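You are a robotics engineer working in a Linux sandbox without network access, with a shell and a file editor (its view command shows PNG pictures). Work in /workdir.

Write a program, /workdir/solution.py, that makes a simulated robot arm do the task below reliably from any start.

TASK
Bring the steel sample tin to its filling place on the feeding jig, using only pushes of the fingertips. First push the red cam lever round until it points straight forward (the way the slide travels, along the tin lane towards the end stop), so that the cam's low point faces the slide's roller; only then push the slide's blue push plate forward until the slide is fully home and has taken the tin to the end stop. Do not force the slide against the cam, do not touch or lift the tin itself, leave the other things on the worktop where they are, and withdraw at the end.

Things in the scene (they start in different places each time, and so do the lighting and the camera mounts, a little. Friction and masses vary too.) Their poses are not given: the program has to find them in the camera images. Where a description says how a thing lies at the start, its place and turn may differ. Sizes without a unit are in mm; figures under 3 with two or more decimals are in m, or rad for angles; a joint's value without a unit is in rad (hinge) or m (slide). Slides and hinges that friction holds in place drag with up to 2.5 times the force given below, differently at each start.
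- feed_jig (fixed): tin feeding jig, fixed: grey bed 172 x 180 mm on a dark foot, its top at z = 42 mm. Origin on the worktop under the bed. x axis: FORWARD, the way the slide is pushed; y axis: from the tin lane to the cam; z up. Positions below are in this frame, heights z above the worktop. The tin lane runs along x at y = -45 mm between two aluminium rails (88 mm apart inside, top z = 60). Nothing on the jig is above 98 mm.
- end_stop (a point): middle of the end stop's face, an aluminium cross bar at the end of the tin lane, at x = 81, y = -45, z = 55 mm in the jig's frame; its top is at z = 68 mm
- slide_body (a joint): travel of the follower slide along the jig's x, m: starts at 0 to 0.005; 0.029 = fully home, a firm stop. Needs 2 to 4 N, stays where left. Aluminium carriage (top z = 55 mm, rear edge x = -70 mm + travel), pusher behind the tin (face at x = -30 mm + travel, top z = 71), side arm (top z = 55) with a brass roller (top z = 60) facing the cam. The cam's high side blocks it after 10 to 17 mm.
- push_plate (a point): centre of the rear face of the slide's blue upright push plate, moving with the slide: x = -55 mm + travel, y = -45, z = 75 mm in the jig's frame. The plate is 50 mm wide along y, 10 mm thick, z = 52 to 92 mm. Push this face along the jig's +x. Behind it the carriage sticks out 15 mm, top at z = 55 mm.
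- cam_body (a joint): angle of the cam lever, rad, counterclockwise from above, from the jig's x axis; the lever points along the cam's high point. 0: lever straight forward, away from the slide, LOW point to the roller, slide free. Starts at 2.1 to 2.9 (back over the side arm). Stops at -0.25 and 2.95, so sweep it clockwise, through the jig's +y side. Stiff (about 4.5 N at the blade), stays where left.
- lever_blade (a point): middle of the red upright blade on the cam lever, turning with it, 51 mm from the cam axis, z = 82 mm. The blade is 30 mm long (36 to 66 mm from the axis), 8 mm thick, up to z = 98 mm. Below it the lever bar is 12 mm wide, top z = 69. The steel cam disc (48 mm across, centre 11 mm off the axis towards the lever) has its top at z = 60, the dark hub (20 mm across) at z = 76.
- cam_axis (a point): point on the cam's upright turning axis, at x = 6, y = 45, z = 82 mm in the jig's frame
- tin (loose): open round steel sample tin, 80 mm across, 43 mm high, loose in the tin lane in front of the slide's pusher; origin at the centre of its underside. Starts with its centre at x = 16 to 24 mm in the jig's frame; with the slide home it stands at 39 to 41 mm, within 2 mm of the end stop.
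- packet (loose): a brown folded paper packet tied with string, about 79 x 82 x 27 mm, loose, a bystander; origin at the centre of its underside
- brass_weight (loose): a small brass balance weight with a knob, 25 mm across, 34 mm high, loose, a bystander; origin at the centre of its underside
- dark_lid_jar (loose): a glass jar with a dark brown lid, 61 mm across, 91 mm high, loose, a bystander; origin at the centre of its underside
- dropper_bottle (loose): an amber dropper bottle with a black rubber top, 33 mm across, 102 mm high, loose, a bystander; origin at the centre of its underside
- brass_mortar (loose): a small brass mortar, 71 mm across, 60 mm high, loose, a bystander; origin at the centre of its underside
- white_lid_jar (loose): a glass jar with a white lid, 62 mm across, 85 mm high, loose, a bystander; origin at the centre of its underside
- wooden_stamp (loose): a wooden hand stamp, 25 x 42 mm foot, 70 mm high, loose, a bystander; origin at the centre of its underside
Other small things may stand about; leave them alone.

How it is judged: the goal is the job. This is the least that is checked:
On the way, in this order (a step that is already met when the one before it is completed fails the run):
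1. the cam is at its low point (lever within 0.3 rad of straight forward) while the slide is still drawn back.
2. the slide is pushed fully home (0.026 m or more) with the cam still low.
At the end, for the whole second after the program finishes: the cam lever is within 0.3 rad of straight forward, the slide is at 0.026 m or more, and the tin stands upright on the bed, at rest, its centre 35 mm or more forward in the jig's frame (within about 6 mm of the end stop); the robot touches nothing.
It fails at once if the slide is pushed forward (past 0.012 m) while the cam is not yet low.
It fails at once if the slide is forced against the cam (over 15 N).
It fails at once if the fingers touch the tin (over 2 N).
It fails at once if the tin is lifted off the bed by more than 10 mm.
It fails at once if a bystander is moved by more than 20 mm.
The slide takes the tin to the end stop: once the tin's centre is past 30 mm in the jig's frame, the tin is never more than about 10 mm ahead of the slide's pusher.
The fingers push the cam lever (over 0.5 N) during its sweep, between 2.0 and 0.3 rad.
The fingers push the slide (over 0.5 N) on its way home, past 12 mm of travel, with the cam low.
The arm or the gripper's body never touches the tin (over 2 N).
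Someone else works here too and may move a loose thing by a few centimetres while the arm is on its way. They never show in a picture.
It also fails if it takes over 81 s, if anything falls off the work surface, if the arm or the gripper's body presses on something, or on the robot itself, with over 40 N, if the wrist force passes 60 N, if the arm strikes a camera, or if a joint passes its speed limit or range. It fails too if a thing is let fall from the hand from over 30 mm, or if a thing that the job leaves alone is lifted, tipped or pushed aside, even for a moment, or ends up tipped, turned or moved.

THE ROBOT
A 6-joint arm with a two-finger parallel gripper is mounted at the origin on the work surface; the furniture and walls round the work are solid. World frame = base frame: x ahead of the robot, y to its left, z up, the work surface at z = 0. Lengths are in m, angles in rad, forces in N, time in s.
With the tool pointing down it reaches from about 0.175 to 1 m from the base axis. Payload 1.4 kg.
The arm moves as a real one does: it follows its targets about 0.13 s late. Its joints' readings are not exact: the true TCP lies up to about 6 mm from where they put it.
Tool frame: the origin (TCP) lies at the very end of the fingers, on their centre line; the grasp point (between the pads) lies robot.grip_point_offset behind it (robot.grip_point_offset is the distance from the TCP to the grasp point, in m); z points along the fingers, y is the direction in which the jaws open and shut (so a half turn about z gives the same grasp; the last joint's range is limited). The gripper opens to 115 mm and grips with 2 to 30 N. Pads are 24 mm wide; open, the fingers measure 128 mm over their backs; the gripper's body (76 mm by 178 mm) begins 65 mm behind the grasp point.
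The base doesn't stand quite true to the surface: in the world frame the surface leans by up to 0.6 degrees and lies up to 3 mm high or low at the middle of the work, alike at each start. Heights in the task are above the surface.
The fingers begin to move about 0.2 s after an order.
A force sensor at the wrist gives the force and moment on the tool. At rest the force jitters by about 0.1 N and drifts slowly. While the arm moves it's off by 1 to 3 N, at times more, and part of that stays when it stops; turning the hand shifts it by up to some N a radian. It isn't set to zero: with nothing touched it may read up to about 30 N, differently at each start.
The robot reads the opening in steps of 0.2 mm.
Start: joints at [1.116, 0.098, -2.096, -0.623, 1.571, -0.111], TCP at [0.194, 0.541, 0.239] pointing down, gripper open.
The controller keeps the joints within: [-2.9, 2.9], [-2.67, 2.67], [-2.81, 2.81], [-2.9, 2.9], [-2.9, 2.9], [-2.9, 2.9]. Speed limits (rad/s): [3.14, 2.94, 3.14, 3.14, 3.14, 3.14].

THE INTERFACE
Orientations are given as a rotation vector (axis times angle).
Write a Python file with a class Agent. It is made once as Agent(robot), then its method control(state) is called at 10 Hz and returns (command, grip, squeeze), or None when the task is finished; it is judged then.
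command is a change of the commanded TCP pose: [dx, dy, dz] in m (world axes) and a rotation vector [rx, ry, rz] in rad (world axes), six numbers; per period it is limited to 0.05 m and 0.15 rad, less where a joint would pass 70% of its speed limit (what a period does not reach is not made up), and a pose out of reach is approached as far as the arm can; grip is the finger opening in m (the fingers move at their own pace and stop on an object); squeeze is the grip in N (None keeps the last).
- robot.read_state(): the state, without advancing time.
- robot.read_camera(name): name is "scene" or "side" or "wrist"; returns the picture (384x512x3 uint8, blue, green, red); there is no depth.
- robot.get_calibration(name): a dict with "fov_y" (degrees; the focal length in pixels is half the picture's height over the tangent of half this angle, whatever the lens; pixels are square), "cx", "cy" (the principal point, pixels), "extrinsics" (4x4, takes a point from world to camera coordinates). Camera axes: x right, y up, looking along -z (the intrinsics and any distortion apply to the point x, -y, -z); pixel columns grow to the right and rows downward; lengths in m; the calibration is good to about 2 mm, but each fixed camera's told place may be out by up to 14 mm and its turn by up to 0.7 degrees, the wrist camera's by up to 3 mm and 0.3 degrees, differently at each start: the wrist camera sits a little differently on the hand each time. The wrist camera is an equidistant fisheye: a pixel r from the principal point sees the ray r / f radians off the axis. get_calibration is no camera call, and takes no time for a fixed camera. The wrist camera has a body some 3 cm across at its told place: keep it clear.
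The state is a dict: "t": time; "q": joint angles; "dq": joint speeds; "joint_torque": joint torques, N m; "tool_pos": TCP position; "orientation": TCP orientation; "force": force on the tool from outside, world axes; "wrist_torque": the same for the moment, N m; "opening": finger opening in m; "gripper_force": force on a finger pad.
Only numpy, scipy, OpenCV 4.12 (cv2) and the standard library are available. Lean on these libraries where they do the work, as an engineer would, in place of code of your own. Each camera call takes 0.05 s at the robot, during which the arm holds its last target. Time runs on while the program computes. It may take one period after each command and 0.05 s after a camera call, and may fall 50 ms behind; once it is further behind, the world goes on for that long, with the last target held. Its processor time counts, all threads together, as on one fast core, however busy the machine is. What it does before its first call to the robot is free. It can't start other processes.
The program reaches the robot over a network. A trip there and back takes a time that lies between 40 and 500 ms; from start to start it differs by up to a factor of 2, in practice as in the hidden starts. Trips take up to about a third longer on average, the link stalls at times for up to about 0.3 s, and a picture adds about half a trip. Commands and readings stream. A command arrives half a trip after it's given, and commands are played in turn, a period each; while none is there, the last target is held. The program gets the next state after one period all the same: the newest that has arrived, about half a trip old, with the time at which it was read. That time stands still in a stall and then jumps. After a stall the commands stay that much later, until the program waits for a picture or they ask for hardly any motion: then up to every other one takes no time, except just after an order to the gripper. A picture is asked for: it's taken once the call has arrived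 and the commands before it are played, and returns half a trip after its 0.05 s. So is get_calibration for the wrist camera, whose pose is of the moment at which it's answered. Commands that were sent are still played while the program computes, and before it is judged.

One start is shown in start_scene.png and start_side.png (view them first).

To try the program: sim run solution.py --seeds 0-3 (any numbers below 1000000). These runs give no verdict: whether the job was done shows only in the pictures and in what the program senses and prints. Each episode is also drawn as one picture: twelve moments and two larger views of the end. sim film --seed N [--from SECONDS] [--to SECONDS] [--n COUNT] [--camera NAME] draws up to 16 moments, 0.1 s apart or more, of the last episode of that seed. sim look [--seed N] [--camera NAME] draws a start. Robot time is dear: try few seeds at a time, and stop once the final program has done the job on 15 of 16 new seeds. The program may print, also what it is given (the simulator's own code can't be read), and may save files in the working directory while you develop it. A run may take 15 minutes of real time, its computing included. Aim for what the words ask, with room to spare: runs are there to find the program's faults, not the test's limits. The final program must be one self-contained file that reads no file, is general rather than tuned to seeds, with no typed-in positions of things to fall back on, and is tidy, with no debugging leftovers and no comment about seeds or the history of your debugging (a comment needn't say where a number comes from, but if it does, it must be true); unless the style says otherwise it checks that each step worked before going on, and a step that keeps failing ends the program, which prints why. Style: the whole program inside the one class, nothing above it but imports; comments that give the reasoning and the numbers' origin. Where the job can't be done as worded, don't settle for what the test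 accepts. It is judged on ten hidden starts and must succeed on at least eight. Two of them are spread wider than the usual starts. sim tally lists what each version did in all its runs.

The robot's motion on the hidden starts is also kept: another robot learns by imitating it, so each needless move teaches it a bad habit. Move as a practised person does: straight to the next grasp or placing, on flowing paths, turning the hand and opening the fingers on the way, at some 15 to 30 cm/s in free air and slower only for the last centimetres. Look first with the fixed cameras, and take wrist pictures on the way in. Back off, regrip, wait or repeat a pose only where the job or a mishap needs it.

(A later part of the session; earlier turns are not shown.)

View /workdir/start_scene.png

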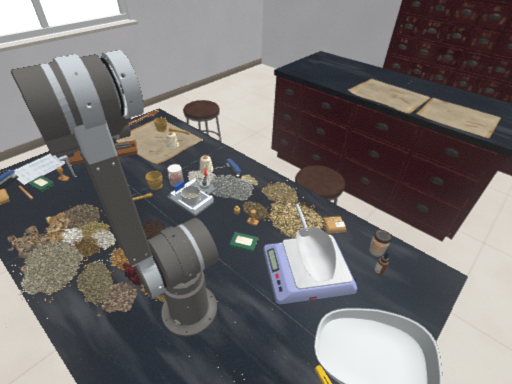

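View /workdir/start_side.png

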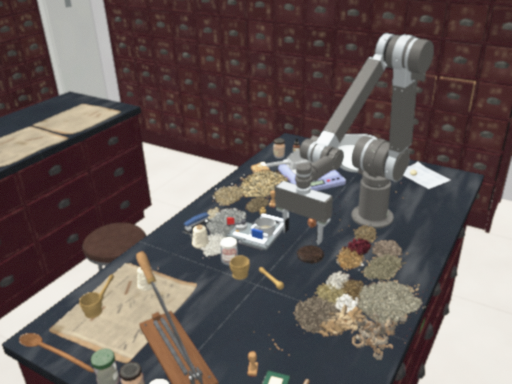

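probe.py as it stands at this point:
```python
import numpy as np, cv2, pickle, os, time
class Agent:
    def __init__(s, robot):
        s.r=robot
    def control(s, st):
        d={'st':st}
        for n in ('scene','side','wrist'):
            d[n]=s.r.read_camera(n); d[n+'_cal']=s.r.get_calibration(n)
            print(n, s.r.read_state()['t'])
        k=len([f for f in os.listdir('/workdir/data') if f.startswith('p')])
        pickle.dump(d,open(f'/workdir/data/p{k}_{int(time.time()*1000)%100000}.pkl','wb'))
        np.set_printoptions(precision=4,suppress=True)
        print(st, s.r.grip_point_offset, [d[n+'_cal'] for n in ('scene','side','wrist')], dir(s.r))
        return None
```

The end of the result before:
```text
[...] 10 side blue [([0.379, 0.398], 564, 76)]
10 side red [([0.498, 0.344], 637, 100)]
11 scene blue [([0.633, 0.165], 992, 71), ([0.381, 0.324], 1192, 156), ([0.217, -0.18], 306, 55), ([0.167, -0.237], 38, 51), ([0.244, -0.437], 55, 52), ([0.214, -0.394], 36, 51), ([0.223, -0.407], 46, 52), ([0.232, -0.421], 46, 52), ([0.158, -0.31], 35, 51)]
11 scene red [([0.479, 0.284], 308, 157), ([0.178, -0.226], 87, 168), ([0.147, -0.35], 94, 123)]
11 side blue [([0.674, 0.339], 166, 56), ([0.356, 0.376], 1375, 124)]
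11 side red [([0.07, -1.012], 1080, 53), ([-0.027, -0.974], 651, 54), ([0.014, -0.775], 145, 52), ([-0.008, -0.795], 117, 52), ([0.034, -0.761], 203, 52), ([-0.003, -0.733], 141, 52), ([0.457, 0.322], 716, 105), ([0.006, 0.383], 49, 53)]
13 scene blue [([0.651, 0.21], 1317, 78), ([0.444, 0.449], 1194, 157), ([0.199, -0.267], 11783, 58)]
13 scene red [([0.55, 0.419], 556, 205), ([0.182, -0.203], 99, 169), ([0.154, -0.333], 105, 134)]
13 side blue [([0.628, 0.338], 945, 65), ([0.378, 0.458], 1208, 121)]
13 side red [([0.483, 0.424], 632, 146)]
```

```bash
cd /workdir; cat > probe.py <<'E'
import numpy as np, cv2, pickle, os, time
from scipy.spatial.transform import Rotation as R
def plane(cal,uv,z):
    f=192/np.tan(np.radians(cal['fov_y'])/2); T=np.linalg.inv(cal['extrinsics'])
    r=T[:3,:3]@[(uv[0]-cal['cx'])/f,-(uv[1]-cal['cy'])/f,-1]; s=(z-T[2,3])/r[2]
    return T[:3,3]+s*r, s/f
class Agent:
    def __init__(s, robot):
        s.r=robot; s.g=s.run()
    def control(s, st):
        s.st=st
        return next(s.g,None)
    def run(s):
        d={'st':s.st}; P={'b':[],'r':[]}
        for n in ('scene','side','wrist'):
            d[n]=s.r.read_camera(n); d[n+'_cal']=s.r.get_calibration(n)
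        for c in ('scene','side'):
            b,g,r=cv2.split(d[c].astype(np.float32))
            for n,m in (('b',b-(g+r)/2),('r',r-np.maximum(g,b)-abs(g-b))):
                P[n].append(plane(d[c+'_cal'],cv2.minMaxLoc(cv2.GaussianBlur(m,(0,0),1.3))[3],.08)[0])
        print(P)
        b=np.mean(P['b'],0); r=np.mean(P['r'],0)
        if np.linalg.norm(P['r'][0]-P['r'][1])>.07: return
        yaw=np.arctan2(*(r-b)[1::-1])-np.radians(81)
        Rj=R.from_rotvec([0,0,yaw]); o=b-Rj.apply([-.048,-.045,.08])
        p=s.st['tool_pos'].copy(); Rc=R.from_rotvec(s.st['orientation'])
        Rt=Rj*R.from_rotvec([0,np.pi,0]); d['coarse']=(o,yaw); d['v']=[]
        for tgt,N in (([-.045,.05,.15],20),):
            t=o+Rj.apply(tgt); dr=(Rt*Rc.inv()).as_rotvec(); u=np.linspace(0,1,N+1); u=np.diff(u**3*(10-15*u+6*u*u))
            for k in u:
                yield np.r_[(t-p)*k,dr*k],0.0,20
                print(s.st['t'],s.st['tool_pos'].round(4),s.st['force'].round(1),s.st['opening'])
            p=t;Rc=Rt
            im=s.r.read_camera('wrist'); st=s.r.read_state(); cal=s.r.get_calibration('wrist')
            im2=s.r.read_camera('wrist'); st2=s.r.read_state()
            print(t,st['t'],st['tool_pos'],st2['t'],st2['tool_pos'])
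            d['v'].append((im,st,cal,im2,st2))
        k=len([f for f in os.listdir('/workdir/data') if f.startswith('q')])
        pickle.dump(d,open(f'/workdir/data/q{k}_{int(time.time()*1000)%100000}.pkl','wb'))
E
sim run probe.py --seeds 0-1; python3 - <<'E'
import pickle,glob,cv2,numpy as np
for i,f in enumerate(sorted(glob.glob('/workdir/data/q*'))):
    d=pickle.load(open(f,'rb')); cv2.imwrite(f'/workdir/v{i}.png',cv2.resize(d['v'][0][0],None,fx=3,fy=3,interpolation=cv2.INTER_CUBIC))
E
```

View /workdir/v0.png

View /workdir/v1.png

```text
seed 0: ran (4.73 s)
  peaks (forces smoothed over 0.04 s; joint_speed as a share of its limit): {'wrist_N': 0.43, 'joint_speed': 0.2}
  printed:
    {'b': [array([0.39076271, 0.39743425, 0.08      ]), array([0.37322743, 0.40689599, 0.08      ])], 'r': [array([0.51966484, 0.351778  , 0.08      ]), array([0.48007007, 0.36341749, 0.08      ])]}
    0.8667 [0.1938 0.5413 0.2385] [ 2.9  5.3 -9.2] 0.115083
    0.975 [0.1938 0.5413 0.2385] [ 3.   5.4 -9.1] 0.115083
    1.075 [0.1938 0.5413 0.2385] [ 2.6  5.3 -9. ] 0.115083
    1.175 [0.1953 0.541  0.2386] [ 2.7  5.2 -9. ] 0.107559
    1.2667 [0.1989 0.5392 0.2379] [ 2.6  5.7 -9. ] 0.09405000000000001
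    1.3583 [0.2047 0.5356 0.236 ] [ 2.2  6.3 -9.4] 0.079515
    1.4667 [0.216  0.529  0.2328] [ 2.5  5.7 -9. ] 0.062415000000000005
    1.575 [0.2319 0.5198 0.2277] [ 2.1  6.  -9. ] 0.045144000000000004
    1.6667 [0.2485 0.5103 0.2224] [ 2.9  5.5 -9.2] 0.030609
    1.775 [0.2704 0.4977 0.2155] [ 2.1  6.5 -9.2] 0.013338000000000001
    1.875 [0.2939 0.4842 0.2083] [ 2.6  5.6 -9.1] 0.002052
    1.975 [0.3193 0.4695 0.2002] [ 2.5  5.  -9. ] 0.000513
    2.075 [0.3451 0.4542 0.1915] [ 2.4  5.4 -9.3] 0.000513
    2.175 [0.3703 0.439  0.1828] [ 1.7  5.5 -9.2] 0.000513
    2.2833 [0.3965 0.4239 0.1744] [ 3.1  6.3 -8.9] 0.000513
    2.375 [0.4165 0.4123 0.1681] [ 1.8  5.2 -9.2] 0.000513
    2.475 [0.4352 0.4014 0.162 ] [ 2.3  5.5 -9.5] 0.000513
    2.5583 [0.4481 0.3939 0.1578] [ 2.7  5.4 -8.8] 0.000513
    2.675 [0.4615 0.3863 0.1536] [ 2.7  5.7 -9.5] 0.000513
    2.775 [0.4687 0.3827 0.1516] [ 2.7  5.5 -9.8] 0.000513
    [0.47440841 0.37994406 0.15      ] 3.025 [0.47391664 0.38030789 0.15042929] 3.375 [0.47427511 0.38021907 0.15026194]
seed 1: ran (4.54 s)
  peaks (forces smoothed over 0.04 s; joint_speed as a share of its limit): {'wrist_N': 0.4, 'joint_speed': 0.28}
  printed:
    {'b': [array([0.38613732, 0.42796614, 0.08      ]), array([0.37916427, 0.40715409, 0.08      ])], 'r': [array([0.52166363, 0.4302047 , 0.08      ]), array([0.49605346, 0.39305289, 0.08      ])]}
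    0.7583 [0.1938 0.5413 0.2385] [ 0.4 -5.2 -2.4] 0.115083
    0.8583 [0.1938 0.5413 0.2385] [ 0.6 -5.3 -2.3] 0.115083
    0.9417 [0.1938 0.5413 0.2385] [ 0.5 -5.  -2.3] 0.115083
    1.0583 [0.1955 0.541  0.2387] [ 0.3 -5.6 -2.1] 0.10636200000000001
    1.1583 [0.2    0.5397 0.2385] [ 0.  -5.2 -2.5] 0.09148500000000001
    1.25 [0.207  0.5366 0.2361] [ 0.6 -5.1 -2. ] 0.07695
    1.3583 [0.2194 0.5313 0.2316] [ 0.6 -4.9 -2.1] 0.059679
    1.4583 [0.2349 0.525  0.2268] [ 0.9 -4.  -2.8] 0.043776
    1.5583 [0.2541 0.5172 0.2209] [ 0.4 -4.7 -2.1] 0.027873000000000002
    1.6583 [0.2764 0.508  0.214 ] [ 0.6 -4.  -3. ] 0.011970000000000001
    1.7583 [0.3006 0.4974 0.2056] [ 0.1 -5.1 -2.4] 0.0017100000000000001
    1.8583 [0.3264 0.4865 0.1971] [ 0.9 -4.2 -0.5] 0.000513
    1.9583 [0.3528 0.4757 0.1889] [ 1.3 -4.7 -2.5] 0.000513
    2.0583 [0.3785 0.4652 0.1808] [ 0.7 -4.6 -2.5] 0.000513
    2.1583 [0.4025 0.4552 0.1731] [ 2.  -4.1 -3.1] 0.000513
    2.2583 [0.4236 0.4465 0.1663] [ 2.7 -3.8 -2.5] 0.000513
    2.35 [0.4395 0.4398 0.1612] [ 2.  -4.2 -2.2] 0.000513
    2.45 [0.4542 0.4338 0.1567] [ 1.8 -4.8 -2.4] 0.000513
    2.5583 [0.4659 0.4289 0.1529] [ 2.  -3.8 -2.9] 0.000513
    2.65 [0.4722 0.4265 0.151 ] [ 1.9 -4.2 -2. ] 0.000513
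    [0.47740508 0.42501834 0.15      ] 2.875 [0.47694567 0.42518406 0.15033911] 3.1917 [0.47719284 0.42535038 0.1503919 ]
seed 0 drawn, picture: /workdir/pics/film_3_0.png
seed 1 drawn, picture: /workdir/pics/film_3_1.png
2 run
```

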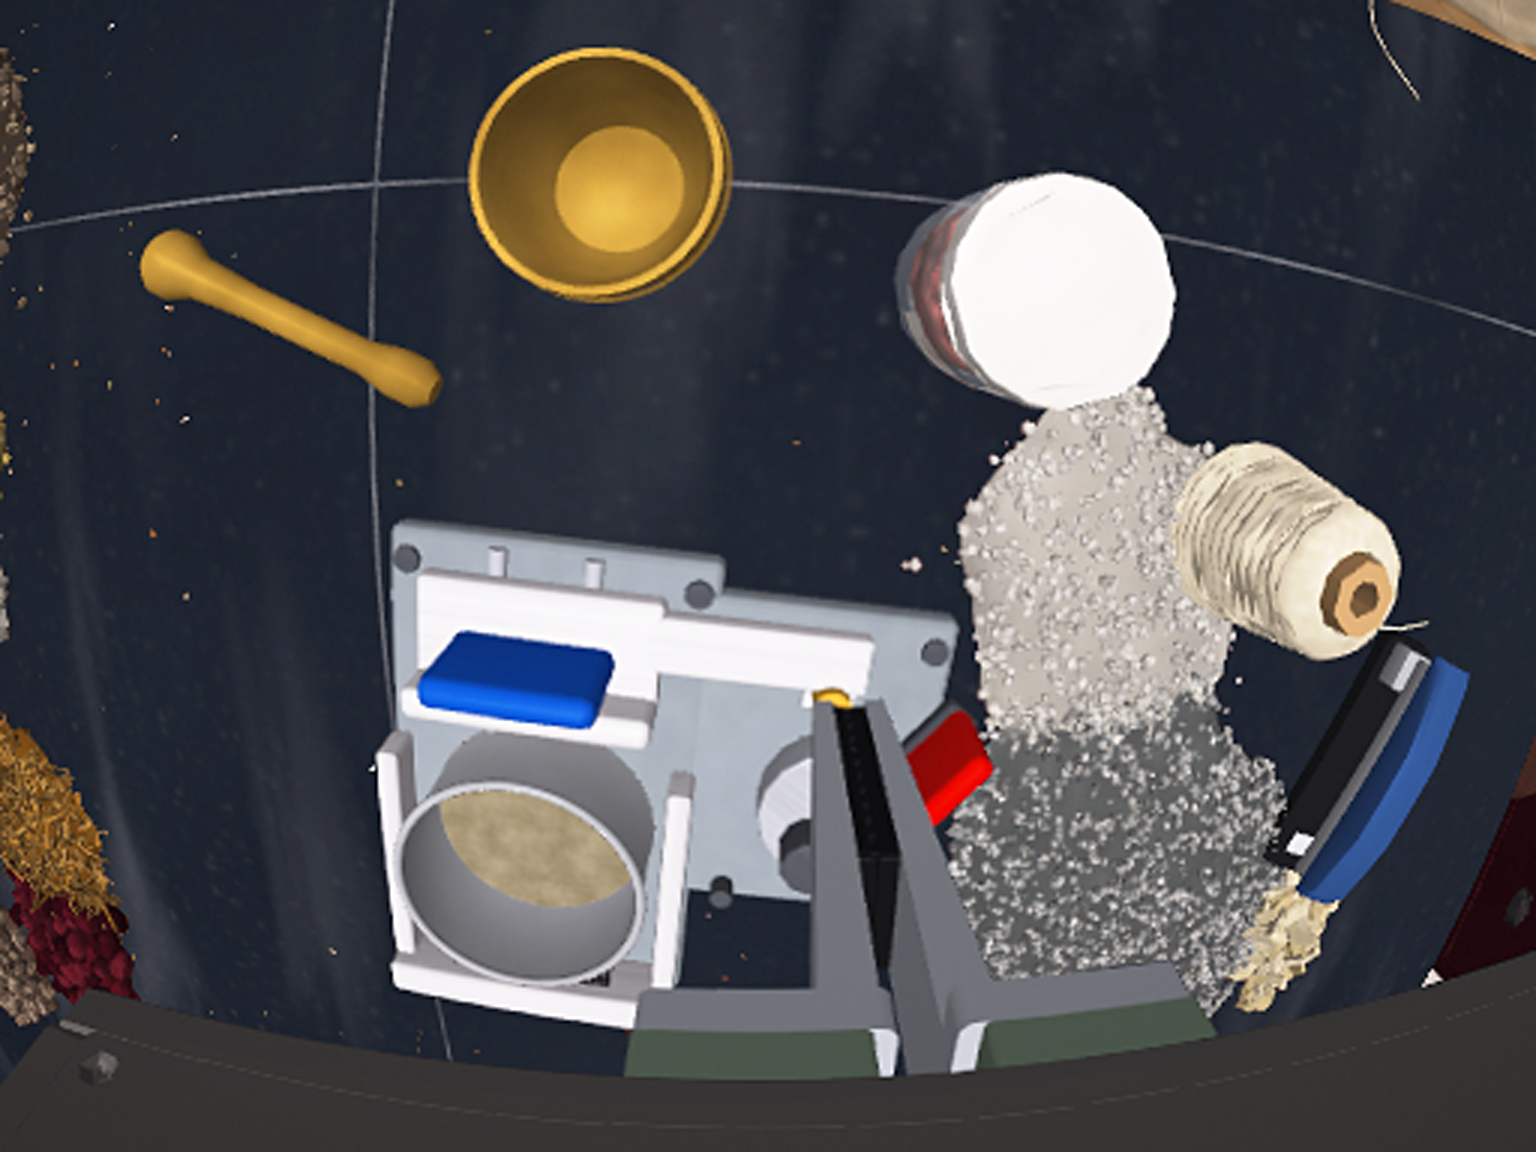

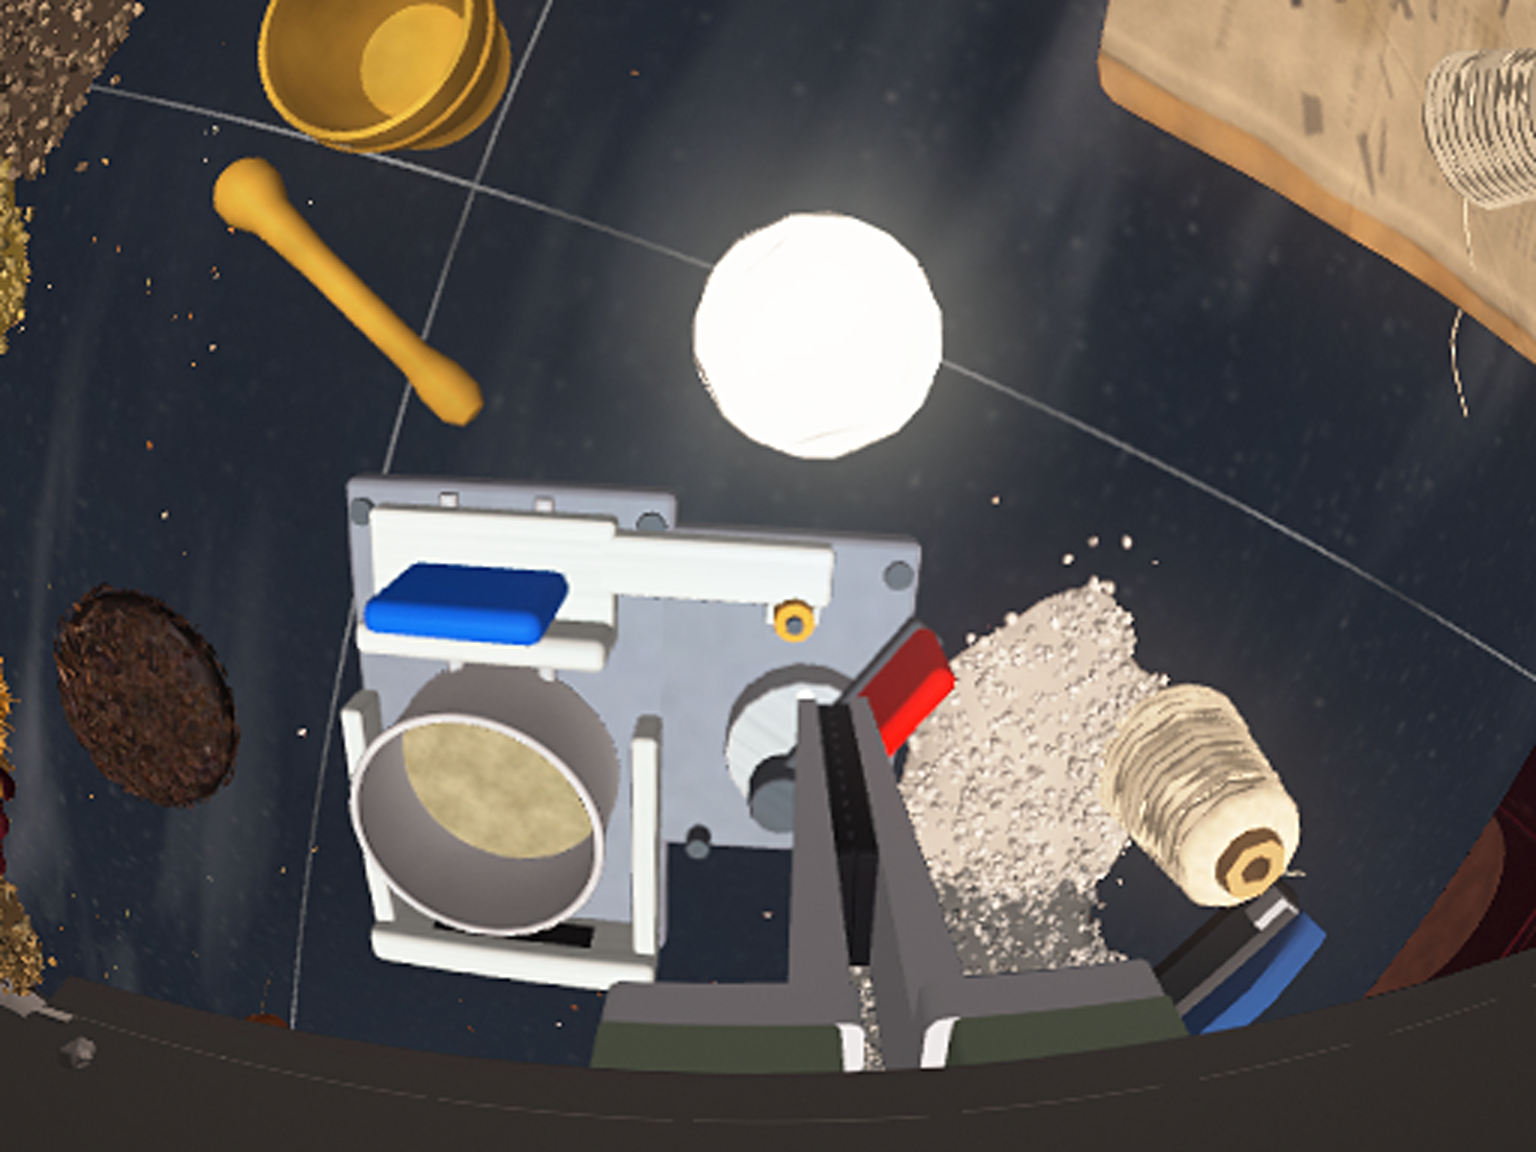

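```bash
cd /workdir; cat > t2.py <<'E'
import cv2,numpy as np,pickle,glob
from scipy.spatial.transform import Rotation as R
from scipy.optimize import least_squares
np.set_printoptions(precision=4,suppress=True)
def T(st):
    M=np.eye(4);M[:3,:3]=R.from_rotvec(st['orientation']).as_matrix();M[:3,3]=st['tool_pos'];return M
def proj(cal,P):
    f=192/np.tan(np.radians(cal['fov_y'])/2);E=cal['extrinsics'];c=(P@E[:3,:3].T+E[:3,3])*[1,-1,-1]
    r=np.hypot(c[...,0],c[...,1]);return c[...,:2]*(f*np.arctan2(r,c[...,2])/r)[...,None]+[cal['cx'],cal['cy']]
outs=[]
for i,f in enumerate(sorted(glob.glob('data/q*'))):
    d=pickle.load(open(f,'rb')); im,st,cal,im2,st2=d['v'][0]
    for s,c in ((d['st'],d['wrist_cal']),(st2,cal)):
        H=np.linalg.inv(c['extrinsics']@T(s));print(H[:3,3],R.from_matrix(H[:3,:3]).as_rotvec(),c['fov_y'],c['cx'],c['cy'])
    print('tip',(proj(cal,(T(st2)@np.array([[.012,-.0065,0,1],[.012,.0065,0,1]]).T).T[:,:3])+.5)*3)
    # clicked: plate top centre, roller, end stop top left front, right rail top rear
    uv=np.array([[[507,703],[831,706],[520,884]],[[452,622],[795,622],[478,823]]][i])/3-.5
    def W(p,X): return R.from_rotvec([0,0,p[2]]).apply(X.reshape(-1,3)).reshape(X.shape)+[p[0],p[1],0]
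    def res(p): return (proj(cal,W(p,np.array([[-.05+[.004,.001][i],-.045,.092],[p[3],.045,.06],[p[4],-.045,.085]])))-uv).ravel()
    s=least_squares(res,[*d['coarse'][0][:2],d['coarse'][1],-.04,.02]);print(s.x,s.fun,d['coarse'])
    row=[]
    for z in (.042,.058):
        x,y=np.mgrid[-110:110:.25,-110:110:.25]/1000
        m=proj(cal,W(s.x,np.dstack([x,y,x*0+z]))).astype(np.float32)
        o=cv2.remap(im2,m[...,0],m[...,1],cv2.INTER_CUBIC)
        for k in range(0,880,40):
            for j in range(0,880,40): cv2.circle(o,(k,j),1,(0,255,0),-1)
            cv2.putText(o,str(k//4-110),(k-10,12),0,.35,(0,255,255));cv2.putText(o,str(k//4-110),(0,k+4),0,.35,(0,255,255))
        row.append(o)
    outs.append(np.hstack(row))
cv2.imwrite('r.png',np.vstack(outs))
E
python3 t2.py
```

View /workdir/r.png

```text
[ 0.0827 -0.015  -0.1501] [2.0547 2.0537 0.3194] 65.70646984690485 254.16742970215088 190.33435547611995
[ 0.0828 -0.0154 -0.1504] [2.0551 2.0533 0.3188] 65.70646984690485 254.16742970215088 190.33435547611995
tip [[810.4107 689.1297]
 [879.7572 688.6124]]
[ 0.4175  0.3199 -1.8722 -0.0391  0.0208] [-0.0177  0.0003  0.021   0.003  -0.0023  0.0001] (array([0.4163, 0.346 , 0.    ]), np.float64(-1.7752011415010294))
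[ 0.0827 -0.015  -0.1501] [2.0547 2.0537 0.3194] 65.70646984690485 254.16742970215088 190.33435547611995
[ 0.0827 -0.0152 -0.1501] [2.0546 2.0538 0.3195] 65.70646984690485 254.16742970215088 190.33435547611995
tip [[809.7464 688.8203]
 [879.2109 688.2826]]
[ 0.4288  0.3704 -1.5247 -0.0432  0.0184] [ 0.5326 -0.0304 -0.5947 -0.0485  0.0573 -0.006 ] (array([ 0.4327,  0.3748, -0.    ]), np.float64(-1.4606786103132228))
```

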